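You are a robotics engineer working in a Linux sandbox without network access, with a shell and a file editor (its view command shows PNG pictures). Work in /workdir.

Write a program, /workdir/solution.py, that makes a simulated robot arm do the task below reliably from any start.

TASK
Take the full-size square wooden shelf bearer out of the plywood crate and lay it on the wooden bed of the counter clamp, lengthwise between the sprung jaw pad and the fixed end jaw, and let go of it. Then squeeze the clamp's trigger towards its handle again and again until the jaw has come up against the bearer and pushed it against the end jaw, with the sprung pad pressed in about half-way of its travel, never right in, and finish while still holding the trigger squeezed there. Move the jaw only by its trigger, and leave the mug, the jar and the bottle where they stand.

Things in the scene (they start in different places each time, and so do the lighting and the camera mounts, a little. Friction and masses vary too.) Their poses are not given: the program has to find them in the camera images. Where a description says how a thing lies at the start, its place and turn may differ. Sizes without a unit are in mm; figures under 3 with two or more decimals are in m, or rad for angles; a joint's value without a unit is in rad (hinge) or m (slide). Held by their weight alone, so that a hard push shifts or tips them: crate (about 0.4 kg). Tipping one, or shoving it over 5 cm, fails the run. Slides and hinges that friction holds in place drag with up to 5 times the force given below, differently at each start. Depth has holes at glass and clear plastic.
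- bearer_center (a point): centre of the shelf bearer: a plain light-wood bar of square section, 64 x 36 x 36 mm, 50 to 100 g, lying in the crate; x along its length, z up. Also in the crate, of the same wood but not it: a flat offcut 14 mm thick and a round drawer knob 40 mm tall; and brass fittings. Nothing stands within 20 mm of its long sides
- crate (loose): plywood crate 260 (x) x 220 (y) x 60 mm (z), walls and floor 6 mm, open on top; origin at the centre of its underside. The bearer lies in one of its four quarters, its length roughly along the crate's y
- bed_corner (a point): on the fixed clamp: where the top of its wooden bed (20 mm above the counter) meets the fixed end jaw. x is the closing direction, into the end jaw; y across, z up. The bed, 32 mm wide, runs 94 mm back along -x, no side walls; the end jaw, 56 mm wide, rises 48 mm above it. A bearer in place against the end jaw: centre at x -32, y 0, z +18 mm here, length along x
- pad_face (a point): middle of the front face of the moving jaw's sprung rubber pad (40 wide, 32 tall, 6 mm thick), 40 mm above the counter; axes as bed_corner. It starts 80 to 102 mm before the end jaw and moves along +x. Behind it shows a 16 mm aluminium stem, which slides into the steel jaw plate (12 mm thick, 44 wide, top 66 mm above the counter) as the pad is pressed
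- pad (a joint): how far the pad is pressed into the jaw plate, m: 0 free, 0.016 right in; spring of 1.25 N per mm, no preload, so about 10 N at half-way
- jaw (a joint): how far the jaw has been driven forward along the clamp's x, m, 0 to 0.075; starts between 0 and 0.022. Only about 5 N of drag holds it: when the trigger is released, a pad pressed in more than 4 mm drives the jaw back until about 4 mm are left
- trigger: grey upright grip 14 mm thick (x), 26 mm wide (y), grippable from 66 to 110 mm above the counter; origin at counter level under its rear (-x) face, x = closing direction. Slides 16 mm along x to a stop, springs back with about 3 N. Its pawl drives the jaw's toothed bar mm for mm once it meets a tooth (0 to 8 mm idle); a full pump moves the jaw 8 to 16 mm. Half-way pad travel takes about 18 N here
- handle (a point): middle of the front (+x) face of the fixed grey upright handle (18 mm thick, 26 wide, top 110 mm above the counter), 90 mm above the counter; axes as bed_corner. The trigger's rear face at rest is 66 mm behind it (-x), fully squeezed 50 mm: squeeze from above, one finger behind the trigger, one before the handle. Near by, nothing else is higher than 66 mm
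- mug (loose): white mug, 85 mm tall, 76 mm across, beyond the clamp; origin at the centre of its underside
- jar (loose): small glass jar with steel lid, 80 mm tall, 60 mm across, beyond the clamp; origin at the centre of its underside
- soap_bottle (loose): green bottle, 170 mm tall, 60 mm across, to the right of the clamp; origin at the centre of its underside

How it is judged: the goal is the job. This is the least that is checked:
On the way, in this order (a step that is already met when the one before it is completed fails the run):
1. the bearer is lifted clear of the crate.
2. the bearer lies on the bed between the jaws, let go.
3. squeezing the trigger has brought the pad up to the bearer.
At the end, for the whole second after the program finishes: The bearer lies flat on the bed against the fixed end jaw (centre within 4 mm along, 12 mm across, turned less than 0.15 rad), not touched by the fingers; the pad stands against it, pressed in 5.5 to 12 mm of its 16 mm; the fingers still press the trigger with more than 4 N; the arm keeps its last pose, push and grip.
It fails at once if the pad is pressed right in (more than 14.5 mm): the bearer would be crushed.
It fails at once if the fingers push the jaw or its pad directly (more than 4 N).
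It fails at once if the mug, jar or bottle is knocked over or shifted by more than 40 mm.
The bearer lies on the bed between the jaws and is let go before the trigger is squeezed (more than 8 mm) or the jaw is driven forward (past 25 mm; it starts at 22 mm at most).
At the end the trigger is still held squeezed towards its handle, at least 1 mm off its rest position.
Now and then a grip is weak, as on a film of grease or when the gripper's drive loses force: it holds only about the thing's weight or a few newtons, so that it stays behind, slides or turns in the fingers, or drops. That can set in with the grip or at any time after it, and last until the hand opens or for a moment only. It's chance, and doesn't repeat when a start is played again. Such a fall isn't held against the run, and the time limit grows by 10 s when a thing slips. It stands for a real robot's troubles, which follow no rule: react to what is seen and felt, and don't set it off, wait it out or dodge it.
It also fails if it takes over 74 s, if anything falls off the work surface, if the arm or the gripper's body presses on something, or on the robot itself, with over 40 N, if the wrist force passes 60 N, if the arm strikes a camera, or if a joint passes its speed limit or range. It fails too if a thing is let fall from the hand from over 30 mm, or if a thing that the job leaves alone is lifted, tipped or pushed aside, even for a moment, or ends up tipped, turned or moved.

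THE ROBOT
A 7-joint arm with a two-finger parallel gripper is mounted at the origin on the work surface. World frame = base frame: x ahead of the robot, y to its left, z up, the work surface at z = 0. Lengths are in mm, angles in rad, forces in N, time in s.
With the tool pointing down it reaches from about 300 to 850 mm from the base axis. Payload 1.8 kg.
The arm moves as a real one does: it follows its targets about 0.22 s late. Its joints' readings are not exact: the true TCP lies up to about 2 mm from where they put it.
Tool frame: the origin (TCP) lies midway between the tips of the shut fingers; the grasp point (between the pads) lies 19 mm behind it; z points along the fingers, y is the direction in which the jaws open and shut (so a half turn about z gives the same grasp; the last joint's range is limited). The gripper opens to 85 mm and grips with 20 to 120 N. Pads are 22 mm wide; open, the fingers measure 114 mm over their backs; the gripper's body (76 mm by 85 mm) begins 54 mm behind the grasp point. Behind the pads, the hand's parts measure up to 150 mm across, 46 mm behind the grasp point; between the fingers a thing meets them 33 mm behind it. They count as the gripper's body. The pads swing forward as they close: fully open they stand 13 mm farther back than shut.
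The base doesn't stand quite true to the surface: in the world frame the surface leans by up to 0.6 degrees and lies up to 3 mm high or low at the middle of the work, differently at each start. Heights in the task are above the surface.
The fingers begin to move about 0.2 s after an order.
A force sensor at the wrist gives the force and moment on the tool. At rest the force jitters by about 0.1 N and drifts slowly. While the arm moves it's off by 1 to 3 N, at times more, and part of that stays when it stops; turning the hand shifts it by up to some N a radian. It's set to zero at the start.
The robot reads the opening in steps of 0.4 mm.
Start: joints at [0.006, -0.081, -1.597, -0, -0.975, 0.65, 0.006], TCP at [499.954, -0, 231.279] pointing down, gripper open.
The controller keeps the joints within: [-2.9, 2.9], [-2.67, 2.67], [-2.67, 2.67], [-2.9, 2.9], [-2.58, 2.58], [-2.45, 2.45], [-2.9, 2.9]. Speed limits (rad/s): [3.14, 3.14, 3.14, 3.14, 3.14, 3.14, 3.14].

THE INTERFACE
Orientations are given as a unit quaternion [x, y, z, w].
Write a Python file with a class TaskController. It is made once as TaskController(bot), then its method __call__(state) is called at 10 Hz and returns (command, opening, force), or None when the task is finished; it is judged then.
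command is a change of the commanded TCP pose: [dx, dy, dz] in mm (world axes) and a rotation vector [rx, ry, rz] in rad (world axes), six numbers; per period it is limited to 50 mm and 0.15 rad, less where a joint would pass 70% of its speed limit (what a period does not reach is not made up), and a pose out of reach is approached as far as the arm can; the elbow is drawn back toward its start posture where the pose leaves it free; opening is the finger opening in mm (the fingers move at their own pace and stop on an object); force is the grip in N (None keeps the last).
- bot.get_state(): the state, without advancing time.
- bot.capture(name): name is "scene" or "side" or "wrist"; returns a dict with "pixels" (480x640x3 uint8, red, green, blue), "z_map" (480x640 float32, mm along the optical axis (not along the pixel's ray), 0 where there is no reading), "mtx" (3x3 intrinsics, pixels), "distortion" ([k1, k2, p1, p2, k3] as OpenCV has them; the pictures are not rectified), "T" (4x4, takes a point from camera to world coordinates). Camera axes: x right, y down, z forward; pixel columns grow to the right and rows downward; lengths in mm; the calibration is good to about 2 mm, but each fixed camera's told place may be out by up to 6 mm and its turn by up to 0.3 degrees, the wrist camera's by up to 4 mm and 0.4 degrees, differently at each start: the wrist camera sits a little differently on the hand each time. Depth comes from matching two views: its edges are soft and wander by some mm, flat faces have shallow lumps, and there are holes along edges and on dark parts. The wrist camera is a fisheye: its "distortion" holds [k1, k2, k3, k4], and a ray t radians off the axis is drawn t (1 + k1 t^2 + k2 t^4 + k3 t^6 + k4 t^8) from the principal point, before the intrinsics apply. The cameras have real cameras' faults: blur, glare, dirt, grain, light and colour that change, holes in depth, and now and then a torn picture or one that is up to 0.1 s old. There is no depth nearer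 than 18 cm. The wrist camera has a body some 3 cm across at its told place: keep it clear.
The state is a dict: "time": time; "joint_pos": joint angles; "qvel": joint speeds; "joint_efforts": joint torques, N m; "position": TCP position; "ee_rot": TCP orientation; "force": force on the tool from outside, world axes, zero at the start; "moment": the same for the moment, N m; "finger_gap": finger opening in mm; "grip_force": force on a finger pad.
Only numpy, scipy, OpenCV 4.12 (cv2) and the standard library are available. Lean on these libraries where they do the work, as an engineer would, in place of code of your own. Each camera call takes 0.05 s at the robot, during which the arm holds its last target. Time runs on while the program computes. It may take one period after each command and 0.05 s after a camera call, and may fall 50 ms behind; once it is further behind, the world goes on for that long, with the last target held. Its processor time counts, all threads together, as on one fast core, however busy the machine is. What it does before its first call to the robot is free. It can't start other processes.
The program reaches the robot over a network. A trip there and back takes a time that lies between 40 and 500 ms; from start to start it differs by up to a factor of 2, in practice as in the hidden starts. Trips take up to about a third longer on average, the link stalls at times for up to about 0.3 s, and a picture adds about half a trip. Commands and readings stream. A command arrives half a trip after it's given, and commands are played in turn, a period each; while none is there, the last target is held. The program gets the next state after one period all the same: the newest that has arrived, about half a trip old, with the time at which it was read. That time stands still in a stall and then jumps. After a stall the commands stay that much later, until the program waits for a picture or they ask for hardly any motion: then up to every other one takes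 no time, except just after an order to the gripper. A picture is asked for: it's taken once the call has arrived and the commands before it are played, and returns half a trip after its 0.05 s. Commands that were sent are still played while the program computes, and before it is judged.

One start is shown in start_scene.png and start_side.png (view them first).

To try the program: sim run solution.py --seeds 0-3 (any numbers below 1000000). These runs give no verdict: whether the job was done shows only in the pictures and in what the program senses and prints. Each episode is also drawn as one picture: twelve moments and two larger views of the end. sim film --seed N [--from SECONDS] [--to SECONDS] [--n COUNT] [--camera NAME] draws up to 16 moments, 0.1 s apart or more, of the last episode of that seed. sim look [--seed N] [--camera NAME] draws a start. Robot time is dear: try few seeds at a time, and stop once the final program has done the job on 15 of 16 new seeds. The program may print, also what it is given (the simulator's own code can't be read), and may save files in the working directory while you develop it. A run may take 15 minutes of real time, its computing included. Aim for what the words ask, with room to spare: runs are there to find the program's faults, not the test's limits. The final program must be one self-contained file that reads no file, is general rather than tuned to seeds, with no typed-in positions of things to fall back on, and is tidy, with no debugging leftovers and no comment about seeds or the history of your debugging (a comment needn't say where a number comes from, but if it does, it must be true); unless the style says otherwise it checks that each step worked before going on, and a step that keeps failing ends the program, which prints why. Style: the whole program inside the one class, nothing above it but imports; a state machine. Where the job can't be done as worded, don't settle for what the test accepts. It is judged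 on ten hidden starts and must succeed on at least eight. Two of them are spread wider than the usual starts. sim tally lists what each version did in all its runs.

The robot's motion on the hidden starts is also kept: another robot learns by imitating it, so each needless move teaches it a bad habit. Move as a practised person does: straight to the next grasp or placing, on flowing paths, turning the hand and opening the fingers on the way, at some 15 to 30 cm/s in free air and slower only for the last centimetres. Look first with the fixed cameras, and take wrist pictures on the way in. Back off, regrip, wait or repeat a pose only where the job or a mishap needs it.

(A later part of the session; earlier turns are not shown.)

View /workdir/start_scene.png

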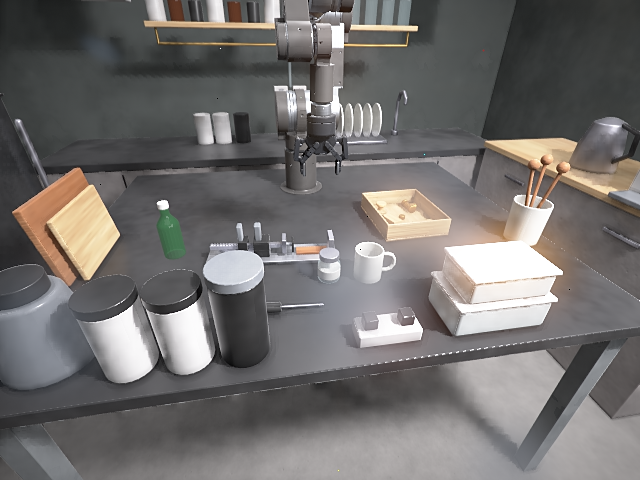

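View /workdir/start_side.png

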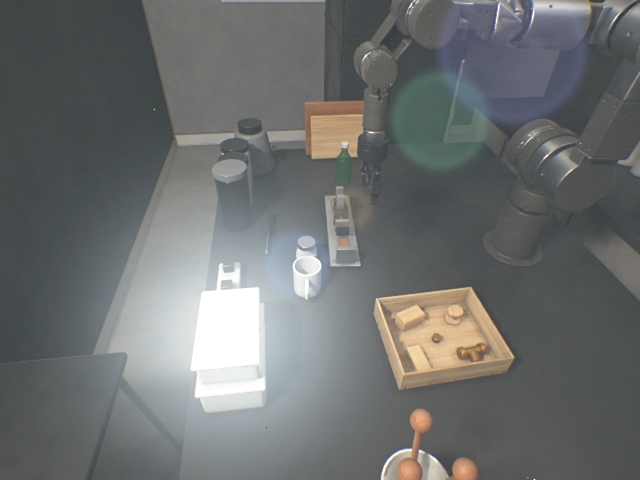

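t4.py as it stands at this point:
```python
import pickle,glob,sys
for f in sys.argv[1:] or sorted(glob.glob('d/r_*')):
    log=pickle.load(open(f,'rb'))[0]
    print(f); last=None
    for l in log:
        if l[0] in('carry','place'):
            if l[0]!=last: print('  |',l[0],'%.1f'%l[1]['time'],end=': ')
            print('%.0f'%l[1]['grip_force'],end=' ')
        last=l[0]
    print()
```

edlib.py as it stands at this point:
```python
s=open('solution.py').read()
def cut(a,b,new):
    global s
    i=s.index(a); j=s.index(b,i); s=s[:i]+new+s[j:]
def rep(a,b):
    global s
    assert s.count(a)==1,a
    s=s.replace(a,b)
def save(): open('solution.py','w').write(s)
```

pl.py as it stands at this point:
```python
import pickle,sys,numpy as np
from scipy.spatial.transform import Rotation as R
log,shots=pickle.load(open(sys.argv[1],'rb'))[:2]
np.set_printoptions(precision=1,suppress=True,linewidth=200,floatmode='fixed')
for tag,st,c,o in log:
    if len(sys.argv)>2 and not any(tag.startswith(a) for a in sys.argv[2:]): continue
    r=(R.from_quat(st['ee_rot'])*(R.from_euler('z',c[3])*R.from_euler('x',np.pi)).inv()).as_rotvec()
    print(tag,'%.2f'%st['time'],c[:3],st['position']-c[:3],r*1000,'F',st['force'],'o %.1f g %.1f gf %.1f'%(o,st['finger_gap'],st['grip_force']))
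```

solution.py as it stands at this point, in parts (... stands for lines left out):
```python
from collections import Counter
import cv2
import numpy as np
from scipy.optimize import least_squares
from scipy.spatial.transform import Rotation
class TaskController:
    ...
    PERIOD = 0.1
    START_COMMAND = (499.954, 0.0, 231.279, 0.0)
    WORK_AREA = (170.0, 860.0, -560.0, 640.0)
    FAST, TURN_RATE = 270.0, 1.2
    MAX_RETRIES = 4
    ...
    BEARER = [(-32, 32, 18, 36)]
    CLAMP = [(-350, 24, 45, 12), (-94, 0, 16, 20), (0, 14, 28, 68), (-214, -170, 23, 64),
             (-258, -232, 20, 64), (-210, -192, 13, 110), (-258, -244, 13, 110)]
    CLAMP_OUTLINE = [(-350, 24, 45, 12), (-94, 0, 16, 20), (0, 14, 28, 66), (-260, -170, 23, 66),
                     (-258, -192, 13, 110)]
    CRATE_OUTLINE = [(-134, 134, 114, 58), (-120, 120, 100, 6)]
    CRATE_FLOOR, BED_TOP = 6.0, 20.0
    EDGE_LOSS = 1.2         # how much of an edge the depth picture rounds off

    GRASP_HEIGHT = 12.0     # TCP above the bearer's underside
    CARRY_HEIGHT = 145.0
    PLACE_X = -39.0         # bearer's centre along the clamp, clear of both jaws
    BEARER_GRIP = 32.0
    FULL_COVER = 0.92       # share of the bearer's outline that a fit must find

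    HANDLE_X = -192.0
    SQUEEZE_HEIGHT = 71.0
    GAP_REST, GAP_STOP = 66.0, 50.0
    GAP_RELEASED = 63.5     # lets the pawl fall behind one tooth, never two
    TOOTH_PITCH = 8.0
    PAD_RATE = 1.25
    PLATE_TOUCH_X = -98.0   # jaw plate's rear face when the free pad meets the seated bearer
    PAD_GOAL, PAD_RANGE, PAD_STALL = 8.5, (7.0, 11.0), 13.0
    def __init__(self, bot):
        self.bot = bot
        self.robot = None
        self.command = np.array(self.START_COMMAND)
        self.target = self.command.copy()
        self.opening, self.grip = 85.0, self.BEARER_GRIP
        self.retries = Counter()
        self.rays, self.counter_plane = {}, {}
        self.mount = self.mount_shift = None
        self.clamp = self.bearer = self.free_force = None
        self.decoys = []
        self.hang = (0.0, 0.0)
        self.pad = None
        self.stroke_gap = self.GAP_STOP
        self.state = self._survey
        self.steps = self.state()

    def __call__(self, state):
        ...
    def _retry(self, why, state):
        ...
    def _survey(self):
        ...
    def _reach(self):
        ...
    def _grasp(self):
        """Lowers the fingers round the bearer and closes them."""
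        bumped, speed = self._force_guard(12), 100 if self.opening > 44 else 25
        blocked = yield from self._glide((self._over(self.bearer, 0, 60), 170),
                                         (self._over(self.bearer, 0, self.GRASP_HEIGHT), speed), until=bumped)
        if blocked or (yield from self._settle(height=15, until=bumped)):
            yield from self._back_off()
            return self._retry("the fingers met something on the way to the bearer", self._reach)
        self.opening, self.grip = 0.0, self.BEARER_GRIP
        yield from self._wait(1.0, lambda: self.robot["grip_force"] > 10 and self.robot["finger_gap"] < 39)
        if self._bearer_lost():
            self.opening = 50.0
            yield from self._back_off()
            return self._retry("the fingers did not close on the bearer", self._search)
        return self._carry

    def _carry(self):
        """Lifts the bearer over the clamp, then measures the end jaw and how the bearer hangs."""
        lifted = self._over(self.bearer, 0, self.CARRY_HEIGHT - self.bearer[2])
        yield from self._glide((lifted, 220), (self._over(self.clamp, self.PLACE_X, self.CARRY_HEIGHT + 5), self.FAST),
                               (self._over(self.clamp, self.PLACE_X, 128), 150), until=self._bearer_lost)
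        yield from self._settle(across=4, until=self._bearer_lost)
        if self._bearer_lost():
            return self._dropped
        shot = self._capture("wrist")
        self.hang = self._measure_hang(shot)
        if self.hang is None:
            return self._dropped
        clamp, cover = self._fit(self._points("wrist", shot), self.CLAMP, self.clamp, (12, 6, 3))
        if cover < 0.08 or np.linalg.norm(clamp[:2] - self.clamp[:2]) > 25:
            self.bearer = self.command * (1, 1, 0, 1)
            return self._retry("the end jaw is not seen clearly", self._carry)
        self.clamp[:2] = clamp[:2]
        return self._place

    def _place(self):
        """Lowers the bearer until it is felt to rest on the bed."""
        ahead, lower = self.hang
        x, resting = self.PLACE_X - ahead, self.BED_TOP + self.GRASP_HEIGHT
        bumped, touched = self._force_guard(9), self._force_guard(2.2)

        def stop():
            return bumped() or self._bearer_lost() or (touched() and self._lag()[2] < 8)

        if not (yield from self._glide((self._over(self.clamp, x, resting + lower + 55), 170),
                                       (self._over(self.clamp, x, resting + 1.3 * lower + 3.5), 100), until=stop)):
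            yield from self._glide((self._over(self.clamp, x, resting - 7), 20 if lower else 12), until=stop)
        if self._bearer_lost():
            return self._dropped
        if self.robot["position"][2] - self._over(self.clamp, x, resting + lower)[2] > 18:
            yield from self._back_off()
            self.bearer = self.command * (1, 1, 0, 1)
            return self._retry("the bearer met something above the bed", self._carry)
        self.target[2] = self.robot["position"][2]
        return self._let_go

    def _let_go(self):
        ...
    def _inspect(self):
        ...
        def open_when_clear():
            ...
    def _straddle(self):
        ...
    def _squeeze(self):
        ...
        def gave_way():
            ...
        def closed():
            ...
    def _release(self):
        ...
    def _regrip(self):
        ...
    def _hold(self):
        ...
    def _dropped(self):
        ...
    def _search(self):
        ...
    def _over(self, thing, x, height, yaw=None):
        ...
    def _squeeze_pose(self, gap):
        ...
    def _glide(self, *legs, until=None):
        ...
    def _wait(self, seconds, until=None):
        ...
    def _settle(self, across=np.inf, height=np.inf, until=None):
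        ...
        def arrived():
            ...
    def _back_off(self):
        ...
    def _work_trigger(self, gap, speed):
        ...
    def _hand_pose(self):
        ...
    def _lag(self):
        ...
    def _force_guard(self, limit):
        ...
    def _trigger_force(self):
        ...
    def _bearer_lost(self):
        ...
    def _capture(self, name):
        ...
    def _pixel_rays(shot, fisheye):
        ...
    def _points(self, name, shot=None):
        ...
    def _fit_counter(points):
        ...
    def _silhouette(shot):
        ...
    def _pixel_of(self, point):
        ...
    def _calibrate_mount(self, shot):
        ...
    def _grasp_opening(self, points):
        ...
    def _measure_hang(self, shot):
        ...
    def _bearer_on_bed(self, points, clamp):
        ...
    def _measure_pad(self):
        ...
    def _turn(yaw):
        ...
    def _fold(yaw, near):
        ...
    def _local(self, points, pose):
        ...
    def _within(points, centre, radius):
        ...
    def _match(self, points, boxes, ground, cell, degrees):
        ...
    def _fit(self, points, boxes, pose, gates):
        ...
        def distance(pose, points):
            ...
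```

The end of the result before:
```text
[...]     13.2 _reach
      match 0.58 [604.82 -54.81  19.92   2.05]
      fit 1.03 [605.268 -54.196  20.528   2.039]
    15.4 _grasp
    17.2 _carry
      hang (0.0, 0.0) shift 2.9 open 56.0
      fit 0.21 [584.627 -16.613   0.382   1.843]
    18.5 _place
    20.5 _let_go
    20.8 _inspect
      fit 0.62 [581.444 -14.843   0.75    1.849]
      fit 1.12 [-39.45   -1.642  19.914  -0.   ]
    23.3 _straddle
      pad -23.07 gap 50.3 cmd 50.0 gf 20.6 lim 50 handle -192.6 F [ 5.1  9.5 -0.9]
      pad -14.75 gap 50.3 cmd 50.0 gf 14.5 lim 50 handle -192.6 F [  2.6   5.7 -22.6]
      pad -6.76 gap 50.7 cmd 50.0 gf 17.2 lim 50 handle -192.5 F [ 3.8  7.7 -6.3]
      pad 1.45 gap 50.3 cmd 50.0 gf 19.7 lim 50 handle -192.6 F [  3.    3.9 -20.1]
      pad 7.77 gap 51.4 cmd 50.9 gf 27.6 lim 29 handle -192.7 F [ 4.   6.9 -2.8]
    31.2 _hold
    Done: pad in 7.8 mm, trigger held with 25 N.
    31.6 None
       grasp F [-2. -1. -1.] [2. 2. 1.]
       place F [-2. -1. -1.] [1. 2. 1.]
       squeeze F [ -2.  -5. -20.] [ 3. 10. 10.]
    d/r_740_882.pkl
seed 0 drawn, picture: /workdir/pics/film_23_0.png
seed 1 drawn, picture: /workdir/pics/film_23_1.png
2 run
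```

```bash
cd /workdir; python3 t4.py; cat > ed.py <<'E'
from edlib import *
cut("        if not (yield from self._glide((self._over(self.clamp, x, resting + lower + 55)","        if self._bearer_lost():\n            return self._dropped\n        if self.robot[\"position\"]",'''        def weakened():
            return self.robot["grip_force"] < 0.75 * self.grip

        cut_short = yield from self._glide((self._over(self.clamp, x, resting + lower + 55), 170),
                                           (self._over(self.clamp, x, resting + 1.3 * lower + 3.5), 90),
                                           until=lambda: stop() or weakened())
        if cut_short and not stop():
            # The bearer may be sliding: feel for the bed from the lowest it could hang.
            yield from self._glide((self._over(self.clamp, x, resting + 26), 150), until=stop)
        if not stop():
            yield from self._glide((self._over(self.clamp, x, resting - 7), 20 if cut_short or lower else 12), until=stop)
''')
rep('''        if self.robot["position"][2] - self._over(self.clamp, x, resting + lower)[2] > 18:''','''        if self.robot["position"][2] - self._over(self.clamp, x, resting)[2] > 28:''')
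rep("    BEARER_GRIP = 32.0\n","    BEARER_GRIP = 20.0      # light, so that the bearer slides rather than jams if it lands early\n")
save()
E
python3 ed.py; cat solution.py devtail.py inj.py > dev.py; sim run dev.py --seeds 0; python3 pl.py d/r_735_863.pkl place let_go
```

```text
d/r_706_889.pkl
  | carry 4.3: 33 35 34 34 34 34 34 34 34 34 34 34 34 34 34 34 34 34 34 34 34 34 34 34 34 34 34 34 34 34   | place 7.3: 34 34 34 34 34 34 11 0 0   | carry 13.1: 34 35 35 35 34 34 34 34 34 34 34 34 34 34 34 34 34   | place 14.8: 34 34 34 34 34 34 34 34 34 34 34 34 34 34 34 34 34 34 
d/r_729_879.pkl
  | carry 4.5: 34 34 16 6 6 39 39 39 39 39 39 39 39 39 39 39 39 39 39 39 39 39 39 39 39   | place 7.0: 39 39 39 39 39 39 39 39 39 39 39 39 39 39 39 39 39 39 
d/r_735_863.pkl
  | carry 4.7: 34 34 34 34 34 34 34 34 34 34 0 0   | carry 9.9: 34 35 35 35 34 34 34 34 34 34 34 34 34 34 34 34 34 34 34 34 34 34 34 34   | place 12.3: 34 34 34 34 34 34 34 34 34 34 34 34 34 34 34 34 34 34 34 
d/r_740_882.pkl
  | carry 4.8: 35 34 34 34 34 34 34 34 34 34 34 34 34 34 34 34 34 34 34 34 34 34 34 34 34 34 34   | place 7.5: 34 34 34 34 34 34 34 34 34 34 34 34 34 34 34 34 34 34   | carry 17.2: 34 34 34 34 33 33 33 33 33 33 33 33 33   | place 18.5: 33 33 33 33 33 33 33 33 33 33 33 33 33 33 33 33 33 33 
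d/r_754_855.pkl
  | carry 4.7: 33 33 33 33 33 33 33 33 33 33 33 33 33 33 33 33 33 33 33 33 33 33 33 33 33 33 33 33 33 33 33   | place 7.8: 33 33 33 33 33 33 33 33 33 33 33 33 33 33 33 33 33 33 33 
seed 0: ran (18.98 s, 0.45 s of it while the program computed)
  peaks (forces smoothed over 0.04 s; joint_speed as a share of its limit): {'wrist_N': 22.1, 'joint_speed': 0.45}
  printed:
      match 0.37 [485.44  98.16   0.     1.33]
      match 0.34 [390.   372.     0.     0.61]
      match 0.56 [364.59 298.72   6.     0.56]
      fit 0.70 [485.977  96.449   0.039   1.284]
    0.0 _reach
    KIND drop_bed
      match 0.72 [365.52 296.25   6.     0.45]
      fit 1.05 [362.358 295.65    3.752   0.464]
    2.9 _grasp
    4.8 _carry
      hang (0.0, 0.0) shift -1.6 open 56.0
      fit 0.21 [486.278  93.203  -0.644   1.285]
    7.1 _place
    8.5 _let_go
    8.9 _inspect
      fit 0.61 [486.266  96.753   0.324   1.287]
      fit 1.14 [-42.86   -0.063  20.013  -0.008]
    11.2 _straddle
      pad -7.29 gap 50.3 cmd 50.0 gf 15.3 lim 50 handle -193.5 F [-0.8  1.3 20.5]
      pad 0.36 gap 50.3 cmd 50.0 gf 15.2 lim 50 handle -193.4 F [ 0.5 -1.2 14.1]
      pad 7.8 gap 50.3 cmd 50.0 gf 23.3 lim 31 handle -193.6 F [-1.1 -3.6 16.6]
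    17.0 _hold
    Done: pad in 7.8 mm, trigger held with 26 N.
    17.4 None
       grasp F [-0. -0. -0.] [1. 1. 1.]
       place F [-1. -1. -0.] [1. 0. 1.]
       squeeze F [-5. -6. -2.] [ 0.  0. 34.]
    d/r_735_863.pkl
seed 0 drawn, picture: /workdir/pics/film_24_0.png
1 run
place 7.09 [475.0  58.8 131.6] [0.5 1.7 9.8] [ 0.6 -3.8 -6.8] F [-8.7 -3.7 -0.4] o 0.0 g 35.6 gf 27.4
place 7.38 [475.0  58.1 123.2] [ 0.1  1.4 12.7] [ 0.2 -0.6 -0.1] F [-8.4 -4.1 -0.6] o 0.0 g 35.6 gf 27.4
place 7.48 [475.1  57.2 109.8] [-0.0  2.2 25.4] [ 0.1 -0.5  0.2] F [-8.4 -3.9 -0.5] o 0.0 g 35.6 gf 27.4
place 7.58 [475.2  56.3  95.7] [ 0.2  2.9 38.1] [ 0.2 -1.3  0.3] F [-8.1 -3.9 -0.4] o 0.0 g 35.6 gf 27.4
place 7.67 [475.2  55.9  84.3] [ 0.6  3.0 45.6] [ 0.3 -2.1  0.2] F [-9.0 -3.9 -0.2] o 0.0 g 35.6 gf 27.4
place 7.78 [475.2  55.8  74.7] [ 0.5  2.3 45.6] [ 0.2 -1.5  0.1] F [-8.0 -3.3 -0.4] o 0.0 g 35.6 gf 27.4
place 7.88 [475.2  55.8  65.7] [-0.1  1.4 42.3] [-0.0  0.5 -0.1] F [-8.3 -3.3  0.4] o 0.0 g 35.6 gf 27.4
place 7.97 [475.2  55.8  56.7] [-0.6  0.7 39.8] [-0.2  2.0 -0.2] F [-9.2 -4.1 -0.9] o 0.0 g 35.6 gf 27.4
place 8.08 [475.2  55.8  49.0] [-0.4  0.1 35.7] [-0.6  1.6 -0.1] F [-8.4 -3.5 -0.4] o 0.0 g 35.6 gf 27.4
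place 8.18 [475.2  55.8  51.5] [ 0.0 -0.0 23.7] [-0.5  0.6 -0.0] F [-8.7 -3.5 -0.4] o 0.0 g 35.9 gf 5.6
place 8.28 [475.2  55.8  56.6] [ 0.5 -0.0  9.7] [-0.4 -0.5  0.1] F [-7.9 -3.9 -0.2] o 0.0 g 40.8 gf 0.0
place 8.38 [475.2  55.8  61.7] [ 0.1 -0.1 -4.0] [-0.4  0.4  0.1] F [-8.7 -4.3  0.2] o 0.0 g 40.5 gf 0.0
let_go 8.48 [475.2  55.8  55.2] [ 1.2 -0.2  0.0] [-0.7 -1.7  0.2] F [-8.8 -5.5 16.1] o 54.0 g 35.2 gf 21.6
let_go 8.58 [475.2  55.8  55.2] [ 1.2 -0.2  0.0] [-0.7 -1.6  0.2] F [-9.2 -5.2  9.7] o 54.0 g 35.2 gf 20.9
let_go 8.68 [475.2  55.8  55.2] [ 1.2 -0.2  0.1] [-0.7 -1.8  0.2] F [-9.0 -5.3  8.0] o 54.0 g 35.2 gf 20.8
let_go 8.78 [475.2  55.8  55.2] [ 1.2 -0.2  0.0] [-0.5 -2.1  0.0] F [-8.3 -4.5  0.8] o 54.0 g 35.6 gf 8.3
```

```bash
cd /workdir; cat > ed.py <<'E'
from edlib import *
rep('< 0.75 * self.grip','< 0.75 * self.firm_grip')
rep('''        lifted = self._over(''','''        self.firm_grip = max(self.grip, self.robot["grip_force"])
        lifted = self._over(''')
rep("self.free_force = None","self.firm_grip = self.free_force = None")
save()
E
python3 ed.py; cat solution.py; awk 'length>120{print FILENAME": "FNR": "length}' solution.py
```

```text
from collections import Counter

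import cv2
import numpy as np
from scipy.optimize import least_squares
from scipy.spatial.transform import Rotation


class TaskController:
    """Lays the shelf bearer in the counter clamp and pumps the trigger until the pad is half-way in.

    A state machine: each state is a generator that yields once per control period and returns
    the next state, or None to finish. Poses are [x, y, z, yaw] in mm and rad. The hand always
    points down. In point clouds and poses of things, z is the height above the counter.
    """

    PERIOD = 0.1
    START_COMMAND = (499.954, 0.0, 231.279, 0.0)
    WORK_AREA = (170.0, 860.0, -560.0, 640.0)
    FAST, TURN_RATE = 270.0, 1.2
    MAX_RETRIES = 4

    # Shapes: boxes (x from, x to, half width, top) in the thing's own frame. Outlines are
    # simplified for the coarse search; there a later box replaces an earlier one.
    BEARER = [(-32, 32, 18, 36)]
    CLAMP = [(-350, 24, 45, 12), (-94, 0, 16, 20), (0, 14, 28, 68), (-214, -170, 23, 64),
             (-258, -232, 20, 64), (-210, -192, 13, 110), (-258, -244, 13, 110)]
    CLAMP_OUTLINE = [(-350, 24, 45, 12), (-94, 0, 16, 20), (0, 14, 28, 66), (-260, -170, 23, 66),
                     (-258, -192, 13, 110)]
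    CRATE_OUTLINE = [(-134, 134, 114, 58), (-120, 120, 100, 6)]
    CRATE_FLOOR, BED_TOP = 6.0, 20.0
    EDGE_LOSS = 1.2         # how much of an edge the depth picture rounds off

    GRASP_HEIGHT = 12.0     # TCP above the bearer's underside
    CARRY_HEIGHT = 145.0
    PLACE_X = -39.0         # bearer's centre along the clamp, clear of both jaws
    BEARER_GRIP = 20.0      # light, so that the bearer slides rather than jams if it lands early
    FULL_COVER = 0.92       # share of the bearer's outline that a fit must find

    HANDLE_X = -192.0
    SQUEEZE_HEIGHT = 71.0
    GAP_REST, GAP_STOP = 66.0, 50.0
    GAP_RELEASED = 63.5     # lets the pawl fall behind one tooth, never two
    TOOTH_PITCH = 8.0
    PAD_RATE = 1.25
    PLATE_TOUCH_X = -98.0   # jaw plate's rear face when the free pad meets the seated bearer
    PAD_GOAL, PAD_RANGE, PAD_STALL = 8.5, (7.0, 11.0), 13.0

    def __init__(self, bot):
        self.bot = bot
        self.robot = None
        self.command = np.array(self.START_COMMAND)
        self.target = self.command.copy()
        self.opening, self.grip = 85.0, self.BEARER_GRIP
        self.retries = Counter()
        self.rays, self.counter_plane = {}, {}
        self.mount = self.mount_shift = None
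        self.clamp = self.bearer = self.firm_grip = self.free_force = None
        self.decoys = []
        self.hang = (0.0, 0.0)
        self.pad = None
        self.stroke_gap = self.GAP_STOP
        self.state = self._survey
        self.steps = self.state()

    def __call__(self, state):
        self.robot = state
        while True:
            try:
                next(self.steps)
                break
            except StopIteration as finished:
                self.state = finished.value
                if self.state is None:
                    return None
                self.steps = self.state()
        change, self.command = self.target - self.command, self.target.copy()
        return [*change[:3], 0.0, 0.0, change[3]], self.opening, self.grip

    def _retry(self, why, state):
        """The state to go on with after a mishap, or None once that mishap keeps recurring."""
        self.retries[why] += 1
        if self.retries[why] > self.MAX_RETRIES:
            print(f"Giving up: {why}.")
            return None
        print(f"{self.robot['time']:.1f} s: {why}, trying again.")
        return state

    # ---------------------------------------------------------------- states

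    def _survey(self):
        """Finds the clamp, the crate and the bearer in it."""
        side = self._points("side")
        points = np.vstack([side, self._points("scene"), self._points("wrist")])
        points = points[points[:, 2] < 125]
        clamp_score, clamp = self._match(points, self.CLAMP_OUTLINE, 0, 8, range(-180, 180, 8))
        crate_score, crate = self._match(points, self.CRATE_OUTLINE, 0, 8, range(0, 180, 5))
        if min(clamp_score, crate_score) < 0.12:
            yield
            return self._retry("the clamp or the crate is not recognised", self._survey)
        bearer_score, bearer = self._match(self._within(points, crate, 150), self.BEARER, self.CRATE_FLOOR, 3, range(0, 180, 8))
        if bearer_score < 0.25:
            yield from self._glide((self._over(crate, 0, 230, self.command[3]), self.FAST))
            yield from self._settle(across=5, height=5)
            return self._retry("the bearer is not seen in the crate", self._survey)
        self.clamp, self.bearer = self._fit(points, self.CLAMP, clamp, (12, 6))[0], bearer
        return self._reach

    def _reach(self):
        """Brings the hand over the bearer and measures it and the room beside it."""
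        halfway = (self.command[3] + self.clamp[3]) / 2
        self.bearer[3] = self._fold(self.bearer[3], halfway)
        self.opening = 56.0
        yield from self._glide((self._over(self.bearer, 0, 140), self.FAST), (self._over(self.bearer, 0, 110), 150))
        yield from self._settle(across=5)
        points = self._points("wrist")
        yaws = np.degrees(self.bearer[3]) + np.arange(-24, 25, 6)
        rough = self._match(self._within(points, self.bearer, 70), self.BEARER, self.bearer[2], 3, yaws)[1]
        for guess, gates in ((rough, (6, 3)), (self.bearer, (6, 3)), (np.r_[rough, 0, 0], (10, 6, 3))):
            bearer, cover = self._fit(points, self.BEARER, guess, gates)
            if cover > self.FULL_COVER:
                break
        else:
            self.decoys.append(self.bearer)
            return self._retry("what is under the hand is not the bearer", self._search)
        self.bearer = bearer[:4]
        self.opening = self._grasp_opening(points)
        return self._grasp

    def _grasp(self):
        """Lowers the fingers round the bearer and closes them."""
        bumped, speed = self._force_guard(12), 100 if self.opening > 44 else 25
        blocked = yield from self._glide((self._over(self.bearer, 0, 60), 170),
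                                         (self._over(self.bearer, 0, self.GRASP_HEIGHT), speed), until=bumped)
        if blocked or (yield from self._settle(height=15, until=bumped)):
            yield from self._back_off()
            return self._retry("the fingers met something on the way to the bearer", self._reach)
        self.opening, self.grip = 0.0, self.BEARER_GRIP
        yield from self._wait(1.0, lambda: self.robot["grip_force"] > 10 and self.robot["finger_gap"] < 39)
        if self._bearer_lost():
            self.opening = 50.0
            yield from self._back_off()
            return self._retry("the fingers did not close on the bearer", self._search)
        return self._carry

    def _carry(self):
        """Lifts the bearer over the clamp, then measures the end jaw and how the bearer hangs."""
        self.firm_grip = max(self.grip, self.robot["grip_force"])
        lifted = self._over(self.bearer, 0, self.CARRY_HEIGHT - self.bearer[2])
        yield from self._glide((lifted, 220), (self._over(self.clamp, self.PLACE_X, self.CARRY_HEIGHT + 5), self.FAST),
                               (self._over(self.clamp, self.PLACE_X, 128), 150), until=self._bearer_lost)
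        yield from self._settle(across=4, until=self._bearer_lost)
        if self._bearer_lost():
            return self._dropped
        shot = self._capture("wrist")
        self.hang = self._measure_hang(shot)
        if self.hang is None:
            return self._dropped
        clamp, cover = self._fit(self._points("wrist", shot), self.CLAMP, self.clamp, (12, 6, 3))
        if cover < 0.08 or np.linalg.norm(clamp[:2] - self.clamp[:2]) > 25:
            self.bearer = self.command * (1, 1, 0, 1)
            return self._retry("the end jaw is not seen clearly", self._carry)
        self.clamp[:2] = clamp[:2]
        return self._place

    def _place(self):
        """Lowers the bearer until it is felt to rest on the bed."""
        ahead, lower = self.hang
        x, resting = self.PLACE_X - ahead, self.BED_TOP + self.GRASP_HEIGHT
        bumped, touched = self._force_guard(9), self._force_guard(2.2)

        def stop():
            return bumped() or self._bearer_lost() or (touched() and self._lag()[2] < 8)

        def weakened():
            return self.robot["grip_force"] < 0.75 * self.firm_grip

        cut_short = yield from self._glide((self._over(self.clamp, x, resting + lower + 55), 170),
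                                           (self._over(self.clamp, x, resting + 1.3 * lower + 3.5), 90),
                                           until=lambda: stop() or weakened())
        if cut_short and not stop():
            # The bearer may be sliding: feel for the bed from the lowest it could hang.
            yield from self._glide((self._over(self.clamp, x, resting + 26), 150), until=stop)
        if not stop():
            yield from self._glide((self._over(self.clamp, x, resting - 7), 20 if cut_short or lower else 12), until=stop)
        if self._bearer_lost():
            return self._dropped
        if self.robot["position"][2] - self._over(self.clamp, x, resting)[2] > 28:
            yield from self._back_off()
            self.bearer = self.command * (1, 1, 0, 1)
            return self._retry("the bearer met something above the bed", self._carry)
        self.target[2] = self.robot["position"][2]
        return self._let_go

    def _let_go(self):
        """Opens the fingers just enough to leave the bearer."""
        self.opening, self.bearer = 54.0, self.command * (1, 1, 0, 1)
        if not (yield from self._wait(1.5, lambda: self.robot["finger_gap"] > 39)):
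            return self._retry("the fingers do not open", self._let_go)
        return self._inspect

    def _inspect(self):
        """Turns the hand towards the trigger, measuring the clamp and checking the bearer on the way."""
        yaw = self._squeeze_pose(self.GAP_REST)[3]
        risen = self.target.copy()
        risen[2] = max(risen[2], self._over(self.clamp, 0, 105)[2])

        def open_when_clear():
            if self.command[2] > 100:
                self.opening = 85.0

        yield from self._glide((risen, 220), (self._over(self.clamp, -192, 178, yaw), self.FAST),
                               (self._over(self.clamp, -192, 160, yaw), 100), until=open_when_clear)
        yield from self._settle(across=2.5)
        points = self._points("wrist")
        clamp, cover = self._fit(points, self.CLAMP, self.clamp, (10, 5, 2.5))
        if cover < 0.3:
            return self._retry("the clamp is not seen clearly", self._inspect)
        self.clamp[[0, 1, 3]] = clamp[[0, 1, 3]]
        bearer = self._bearer_on_bed(points, clamp)
        if bearer is None:
            return self._retry("the bearer is not on the bed", self._search)
        if abs(bearer[1]) > 8 or abs(bearer[3]) > 0.12:
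            self.bearer = np.r_[self.clamp[:2] + self._turn(self.clamp[3]) @ bearer[:2], bearer[2], self.clamp[3] + bearer[3]]
            return self._retry("the bearer lies askew on the bed", self._reach)
        return self._straddle

    def _straddle(self):
        """Lowers one finger behind the trigger and the other before the handle."""
        goal, bumped = self._squeeze_pose(self.GAP_REST), self._force_guard(12)
        blocked = yield from self._glide((goal + (0, 0, 62, 0), 170), (goal, 120), until=bumped)
        if blocked or (yield from self._settle(height=10, until=bumped)):
            yield from self._back_off()
            return self._retry("the fingers met something on the way to the trigger", self._straddle)
        self.free_force = self.robot["force"]
        self.opening, self.grip = self.GAP_REST + 2, 50.0
        yield
        return self._squeeze

    def _squeeze(self):
        """Squeezes to the planned gap, measures the pad's depth and plans what comes next."""
        before, narrowest = self.pad, np.inf

        def gave_way():
            nonlocal narrowest
            gap = self.robot["finger_gap"]
            if self.robot["grip_force"] > 5:
                narrowest = min(narrowest, gap)
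            return gap > narrowest + 2.5 and narrowest < self.GAP_RELEASED - 2 and gap > self.opening + 6

        def closed():
            return self.robot["finger_gap"] < self.stroke_gap + 0.9

        last_stroke = before is not None and self.PAD_GOAL - before < 1.5 * self.TOOTH_PITCH
        yield from self._work_trigger(self.stroke_gap, 18 if last_stroke else 25)
        yield from self._wait(0.9, lambda: closed() or gave_way())
        if gave_way() or self.robot["grip_force"] < 4 and not closed():
            return self._retry("the grip on the trigger gives way", self._regrip)
        self.pad = self._measure_pad()
        if self.pad is None:
            print("Giving up: the jaw plate cannot be seen.")
            return None
        if self.pad >= self.PAD_RANGE[0]:
            return self._hold
        if not closed():
            self.grip += 5
            return self._retry("the trigger is stiff", self._squeeze)
        if before is not None and self.pad < before + 0.3 and not self._retry("the jaw does not advance", self._squeeze):
            return None
        remaining = self.PAD_GOAL - self.pad
        if self.stroke_gap > self.GAP_STOP:
            self.stroke_gap = max(self.GAP_STOP, self.stroke_gap - remaining)
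            return self._squeeze
        if self.TOOTH_PITCH / 2 < remaining < 1.5 * self.TOOTH_PITCH:
            # Cap the grip for the last stroke, so that it stalls before the pad is right in.
            felt = self.bot.get_state()["grip_force"]
            self.grip = max(20.0, felt + self.PAD_RATE * (self.PAD_STALL - max(self.pad, 0)))
        self.stroke_gap = self.GAP_STOP + max(0.0, self.TOOTH_PITCH - remaining)
        return self._release

    def _release(self):
        """Lets the trigger spring back for the next tooth."""
        yield from self._work_trigger(self.GAP_RELEASED, 45)
        if not (yield from self._wait(1.2, lambda: self.robot["finger_gap"] > self.GAP_STOP + 4)):
            return self._retry("the fingers do not open", self._release)
        return self._squeeze

    def _regrip(self):
        """Lets go of the trigger. The next tooth may then be anywhere, so the next stroke assumes no idle travel."""
        self.opening = max(self.opening, self.robot["finger_gap"])
        yield from self._work_trigger(self.GAP_REST + 8, 80)
        yield from self._wait(1.0, lambda: self.robot["finger_gap"] > self.GAP_REST + 6)
        pad = self._measure_pad()
        if pad is None:
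            return self._retry("the jaw plate cannot be seen", self._regrip)
        self.stroke_gap = float(np.clip(self.GAP_REST - (self.PAD_GOAL - pad), self.GAP_STOP, self.GAP_RELEASED))
        self.pad = None
        return self._squeeze

    def _hold(self):
< truncated lines 301-351 >
...       return self._over(self.clamp, x, self.SQUEEZE_HEIGHT + 0.38 * travel, self._fold(self.clamp[3] - np.pi / 2, 0))

    def _glide(self, *legs, until=None):
        """Follows (pose, speed) legs with rounded corners. True if `until` cut it short."""
        times, poses = [0.0], [self.target]
        for pose, speed in legs:
            step = pose - poses[-1]
            times.append(times[-1] + max(np.linalg.norm(step[:3]) / speed, abs(step[3]) / self.TURN_RATE, 1e-3))
            poses.append(pose)
        ticks = np.arange(-2, np.ceil(times[-1] / self.PERIOD) + 4) * self.PERIOD
        window = np.array([1, 2, 2, 1]) / 6
        path = np.column_stack([np.convolve(np.interp(ticks, times, axis), window, "valid") for axis in np.transpose(poses)])
        for pose in path:
            if until and until():
                return True
            self.target = pose
            yield
        return False

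    def _wait(self, seconds, until=None):
        """Holds the target for a time. True if `until` cut it short."""
        for _ in range(round(seconds / self.PERIOD)):
            if until and until():
                return True
            yield
        return False

    def _settle(self, across=np.inf, height=np.inf, until=None):
        """Waits until the hand is this close to its target. True if `until` cut it short."""
        def arrived():
            lag = self._lag()
            return np.hypot(*lag[:2]) + 60 * abs(lag[3]) < across and abs(lag[2]) < height

        for _ in range(2):
            if (yield from self._wait(1.3, lambda: arrived() or (until and until()))):
                break
            # The controller cut a step short: send the missing part.
            self.command += np.clip(self._lag(), (-25, -25, -25, -0.12), (25, 25, 25, 0.12))
        return bool(until and until())

    def _back_off(self):
        """Goes straight up from where the hand is to a safe height."""
        here = self._hand_pose()
        self.target = self.target + np.clip(here - self.target, (-25, -25, 0, -0.1), (25, 25, 30, 0.1))
        yield
        yield from self._glide((np.r_[self.target[:2], max(self.target[2], self.CARRY_HEIGHT + 10), self.target[3]], 200))

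    def _work_trigger(self, gap, speed):
        """Moves the fingers to a gap. The arm goes a step ahead, so that the fingers need not drag it along."""
        steps = int(np.ceil(abs(gap - self.opening) / (speed * self.PERIOD)))
        gaps = np.linspace(self.opening, gap, steps + 1)[1:]
        for opening, next_opening in zip(gaps, [*gaps[1:], gap]):
            self.opening, self.target = opening, self._squeeze_pose(next_opening)
            yield

    def _hand_pose(self):
        x_axis = Rotation.from_quat(self.robot["ee_rot"]).apply((1, 0, 0))
        return np.r_[self.robot["position"], self._fold(np.arctan2(x_axis[1], x_axis[0]), self.command[3])]

    def _lag(self):
        return self._hand_pose() - self.command

    def _force_guard(self, limit):
        """A test for an upward push on the hand, over what it feels now."""
        rest = self.robot["force"][2]
        return lambda: self.robot["force"][2] - rest > limit

    def _trigger_force(self):
        """The rear finger's push: the pads' mean force, corrected by what the wrist feels along the clamp."""
        push = (self.robot["force"] - self.free_force)[:2] @ self._turn(self.clamp[3])[:, 0]
        return self.robot["grip_force"] - push / 2

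    def _bearer_lost(self):
        return not 30 < self.robot["finger_gap"] < 44

    # ---------------------------------------------------------------- cameras

    def _capture(self, name):
        """A picture with the ray of each pixel; the wrist camera's place is corrected."""
        shot = dict(self.bot.capture(name))
        if name not in self.rays:
            self.rays[name] = self._pixel_rays(shot, fisheye=name == "wrist")
        if name == "wrist":
            if self.mount is None:
                self._calibrate_mount(shot)
            shot["T"] = shot["T"] @ self.mount_shift
        return shot

    @staticmethod
    def _pixel_rays(shot, fisheye):
        """Each pixel's ray at unit depth, interpolated from every fourth pixel."""
        rows, columns = shot["z_map"].shape
        grid = np.dstack(np.meshgrid(np.arange(1.5, columns, 4), np.arange(1.5, rows, 4)))
        undistort = cv2.fisheye.undistortPoints if fisheye else cv2.undistortPoints
        flat = undistort(grid.reshape(-1, 1, 2), shot["mtx"], np.asarray(shot["distortion"], float))
        flat = cv2.resize(flat.reshape(grid.shape), (columns, rows))
        return np.dstack([flat, np.ones((rows, columns))]).astype(np.float32)

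    def _points(self, name, shot=None):
        """The work area's point cloud, without the smeared points along depth edges."""
        shot = shot or self._capture(name)
        depth, kernel = shot["z_map"], np.ones((3, 3), np.uint8)
        spread = cv2.dilate(depth, kernel) - cv2.erode(np.where(depth > 0, depth, np.float32(1e6)), kernel)
        keep = (depth > 0) & (spread < 0.025 * depth)
        if name == "wrist":
            keep[::2] = keep[:, ::2] = False
        points = (self.rays[name][keep] * depth[keep, None]) @ shot["T"][:3, :3].T + shot["T"][:3, 3]
        x0, x1, y0, y1 = self.WORK_AREA
        points = points[((points > (x0, y0, -25)) & (points < (x1, y1, 150))).all(1)]
        if name not in self.counter_plane:
            self.counter_plane[name] = self._fit_counter(points[::7])
        plane = self.counter_plane[name]
        points[:, 2] -= points[:, :2] @ plane[:2] + plane[2]
        return points

    @staticmethod
    def _fit_counter(points):
        design = np.c_[points[:, :2], np.ones(len(points))]
        plane = np.array([0, 0, np.median(points[points[:, 2] < 20, 2])])
        for band in (8, 5, 3, 2.5, 2.5):
            near = np.abs(points[:, 2] - design @ plane) < band
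            plane = np.linalg.lstsq(design[near], points[near, 2], rcond=None)[0]
        return plane

    @staticmethod
    def _silhouette(shot):
        """Where there is no depth, specks aside: the fingers and what they hold are too near for it."""
        return cv2.medianBlur(np.uint8(shot["z_map"] == 0), 7) > 0

    def _pixel_of(self, point):
        """Row and column at which the wrist camera sees a point of the tool frame, and its depth."""
        seen = np.linalg.solve(self.mount, (*point, 1))[:3]
        miss = np.abs(self.rays["wrist"][::2, ::2, :2] - seen[:2] / seen[2]).sum(2)
        row, column = np.unravel_index(miss.argmin(), miss.shape)
        return 2 * row, 2 * column, seen[2]

    def _calibrate_mount(self, shot):
        """Finds the wrist camera's sideways error from the open fingers, which lie evenly about the tool axis."""
        robot, tool = self.bot.get_state(), np.eye(4)
        tool[:3, :3], tool[:3, 3] = Rotation.from_quat(robot["ee_rot"]).as_matrix(), robot["position"]
        self.mount = np.linalg.solve(tool, shot["T"])
        middle_row, column, depth = self._pixel_of((-11, 0, -25))
        told = np.linalg.solve(self.mount, (-11, 0, -25, 1))[0]
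        hidden, errors = self._silhouette(shot), []
        for row in range(middle_row - 15, middle_row + 15):
            left, right = column - hidden[row, column::-1].argmax(), column + hidden[row, column:].argmax()
            edges = depth * self.rays["wrist"][row, [left, right], 0]
            if abs(edges[1] - edges[0] - robot["finger_gap"]) < 10:
                errors.append(told - edges.mean())
        self.mount_shift = np.eye(4)
        self.mount_shift[0, 3] = np.clip(np.median(errors), -5, 5) if errors else 0
        self.mount = self.mount @ self.mount_shift

    # ---------------------------------------------------------------- measuring

    def _grasp_opening(self, points):
        """An opening that shares the room evenly between the bearer and what stands beside it."""
        x, y, z = self._local(points, self.bearer).T
        beside = (np.abs(x) < 16) & (np.abs(y) > 25) & (z > self.GRASP_HEIGHT - 2)
        finger_thickness = 14.5 + np.clip(z[beside] - self.GRASP_HEIGHT - 38, 0, 18)
        room = np.sort(np.abs(y[beside]) - finger_thickness)
        return float(np.clip(18 + room[5], 43, 56)) if len(room) > 5 else 56.0

    def _measure_hang(self, shot):
        """How far the bearer has slid forward and down in the fingers, from its silhouette; None if it is gone."""
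        row, column, _ = self._pixel_of((0, 0, 0))
        hidden = self._silhouette(shot)[:, column - 20:column + 20].mean(1) > 0.5
        if not hidden[row]:
            return None
        ends = [row - hidden[row::-1].argmin(), row + hidden[row:].argmin()]
        rays = self.rays["wrist"][ends, column] @ self.mount[:3, :3].T
        normals = np.c_[rays[:, 2], -rays[:, 0]]
        corners = np.array([(32, self.GRASP_HEIGHT), (-32, self.GRASP_HEIGHT - 36)])
        offsets = (normals * (self.mount[[0, 2], 3] - corners)).sum(1)
        if hidden[row:].all():
            # No gap shows between the bearer and the palm, so it has not slid down.
            ahead, lower = offsets[0] / normals[0, 0], 0.0
        else:
            ahead, lower = np.linalg.solve(normals, offsets)
        if abs(ahead) > 20 or not -12 < lower < 35:
            return 0.0, 20.0
        return (ahead, max(lower, 0.0)) if max(abs(ahead), lower) > 4 else (0.0, 0.0)

    def _bearer_on_bed(self, points, clamp):
        """The bearer's pose in the clamp's frame if it lies flat between the jaws, else None."""
        local = self._local(points, clamp)
        local = local[(local[:, 0] < -2) & (local[:, 0] > -105) & (np.abs(local[:, 1]) < 50) & (local[:, 2] > 26)]
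        fits = (self._fit(local, self.BEARER, np.array([x, 0, self.BED_TOP, 0]), (10, 6, 4, 2.5))
                for x in (self.PLACE_X, self.PLACE_X - 20))
        return next((pose for pose, cover in fits if cover > self.FULL_COVER and abs(pose[2] - self.BED_TOP) < 4), None)

    def _measure_pad(self):
        """The pad's depth against a seated bearer (negative: travel still to go), from the jaw plate's rear face."""
        for _ in range(4):
            x, y, z = self._local(self._points("wrist"), self.clamp).T
            x = np.sort(x[(x > -145) & (x < -75) & (np.abs(y) > 9) & (np.abs(y) < 19) & (z > 29) & (z < 54)])
            neighbours = np.searchsorted(x, x + 1.5) - np.searchsorted(x, x - 1.5)
            if len(x) and neighbours.max() >= 20:
                face = x[np.argmax(neighbours > 0.5 * neighbours.max())]
                return float(np.median(x[np.abs(x - face) < 3.5])) - self.PLATE_TOUCH_X
        return None

    # ---------------------------------------------------------------- geometry

    @staticmethod
    def _turn(yaw):
        return np.array([[np.cos(yaw), -np.sin(yaw)], [np.sin(yaw), np.cos(yaw)]])

    @staticmethod
    def _fold(yaw, near):
        """The yaw, give or take half turns, that lies closest to another."""
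        return near + (yaw - near + np.pi / 2) % np.pi - np.pi / 2

    def _local(self, points, pose):
        """Points in a thing's frame. Two further entries in the pose are its slopes along and across."""
        flat = (points[:, :2] - pose[:2]) @ self._turn(pose[3])
        return np.c_[flat, points[:, 2] - pose[2] - (flat @ pose[4:] if len(pose) > 4 else 0)]

    @staticmethod
    def _within(points, centre, radius):
        return points[np.linalg.norm(points[:, :2] - centre[:2], axis=1) < radius]

    def _match(self, points, boxes, ground, cell, degrees):
        """Best (score, pose) for a shape with nothing standing round it, by correlation with the height map."""
        if len(points) < 50:
            return -1.0, np.zeros(4)
        margin = 14
        x0, x1 = min(box[0] for box in boxes) - margin, max(box[1] for box in boxes) + margin
        half_width, middle = max(box[2] for box in boxes) + margin, np.array([(x0 + x1) / 2, 0])
        corner = points[:, :2].min(0)
        index = ((points[:, :2] - corner) / cell).astype(int)
        heights = np.full(index.max(0) + 1, -np.inf, np.float32)
        np.maximum.at(heights, tuple(index.T), np.float32(points[:, 2] - ground))
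        misses = {0: np.maximum(heights - 5, 0), **{box[3]: heights - box[3] - 1 for box in boxes}}
        agreement = {level: np.float32(np.isfinite(heights) * (1.5 * np.exp(-(miss / 6) ** 2) - 0.5))
                     for level, miss in misses.items()}
        reach = int(np.hypot((x1 - x0) / 2, half_width) / cell) + 1
        grid = cell * np.mgrid[-reach:reach + 1, -reach:reach + 1].transpose(1, 2, 0)
        best = (-1.0, np.zeros(4))
        for yaw in np.radians(degrees):
            x, y = (grid @ self._turn(yaw) + middle).transpose(2, 0, 1)
            tops = np.full(x.shape, -1)
            for start, end, half, top in [(x0, x1, half_width, 0), *boxes]:
                tops[(x > start) & (x < end) & (np.abs(y) < half)] = top
            layers = [cv2.filter2D(layer, -1, np.float32((tops == level) / max(1, np.sum(tops == level))),
                                   borderType=cv2.BORDER_CONSTANT) for level, layer in agreement.items()]
            score = (np.mean(layers, axis=0) + np.min(layers, axis=0)) / 2
            peak = np.unravel_index(score.argmax(), score.shape)
            if score[peak] > best[0]:
                xy = corner + cell * (np.array(peak) + 0.5) - self._turn(yaw) @ middle
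                best = (float(score[peak]), np.r_[xy, ground, yaw])
        return best

    def _fit(self, points, boxes, pose, gates):
        """Fits a shape's surface to the points within shrinking gates.

        Returns its pose and the share of its outline that the fitted points cover.
        """
        starts, ends, halves, tops = np.transpose(boxes)

        def distance(pose, points):
            x, y, z = self._local(points, pose).T[:, :, None]
            beyond = np.array([np.maximum(starts - x, x - ends), np.abs(y) - halves + self.EDGE_LOSS, z - tops])
            return (np.linalg.norm(np.maximum(beyond, 0), axis=0) + np.minimum(beyond.max(0), 0)).min(1)

        x, y, z = self._local(points, pose).T
        points = points[(x > starts.min() - 15) & (x < ends.max() + 15) & (np.abs(y) < halves.max() + 15) & (z > 6)]
        sample = points[::len(points) // 2500 + 1]
        for gate in gates:
            near = sample[distance(pose, sample) < gate]
            if len(near) < 30:
                return pose, 0.0
            pose = least_squares(distance, pose, args=(near,), loss="soft_l1", max_nfev=8,
                                 x_scale=np.where(np.arange(len(pose)) < 3, 1, 0.01)).x
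        fitted = self._local(near[np.abs(distance(pose, near)) < 2.5], pose)
        cells = np.unique((fitted[:, :2] - (starts.min(), -halves.max())) // 6, axis=0)
        return pose, len(cells) * 36 / (2 * halves.max() * (ends.max() - starts.min()))
solution.py: 101: 128
solution.py: 185: 122
solution.py: 224: 126
solution.py: 268: 121
solution.py: 362: 125
solution.py: 396: 122
```

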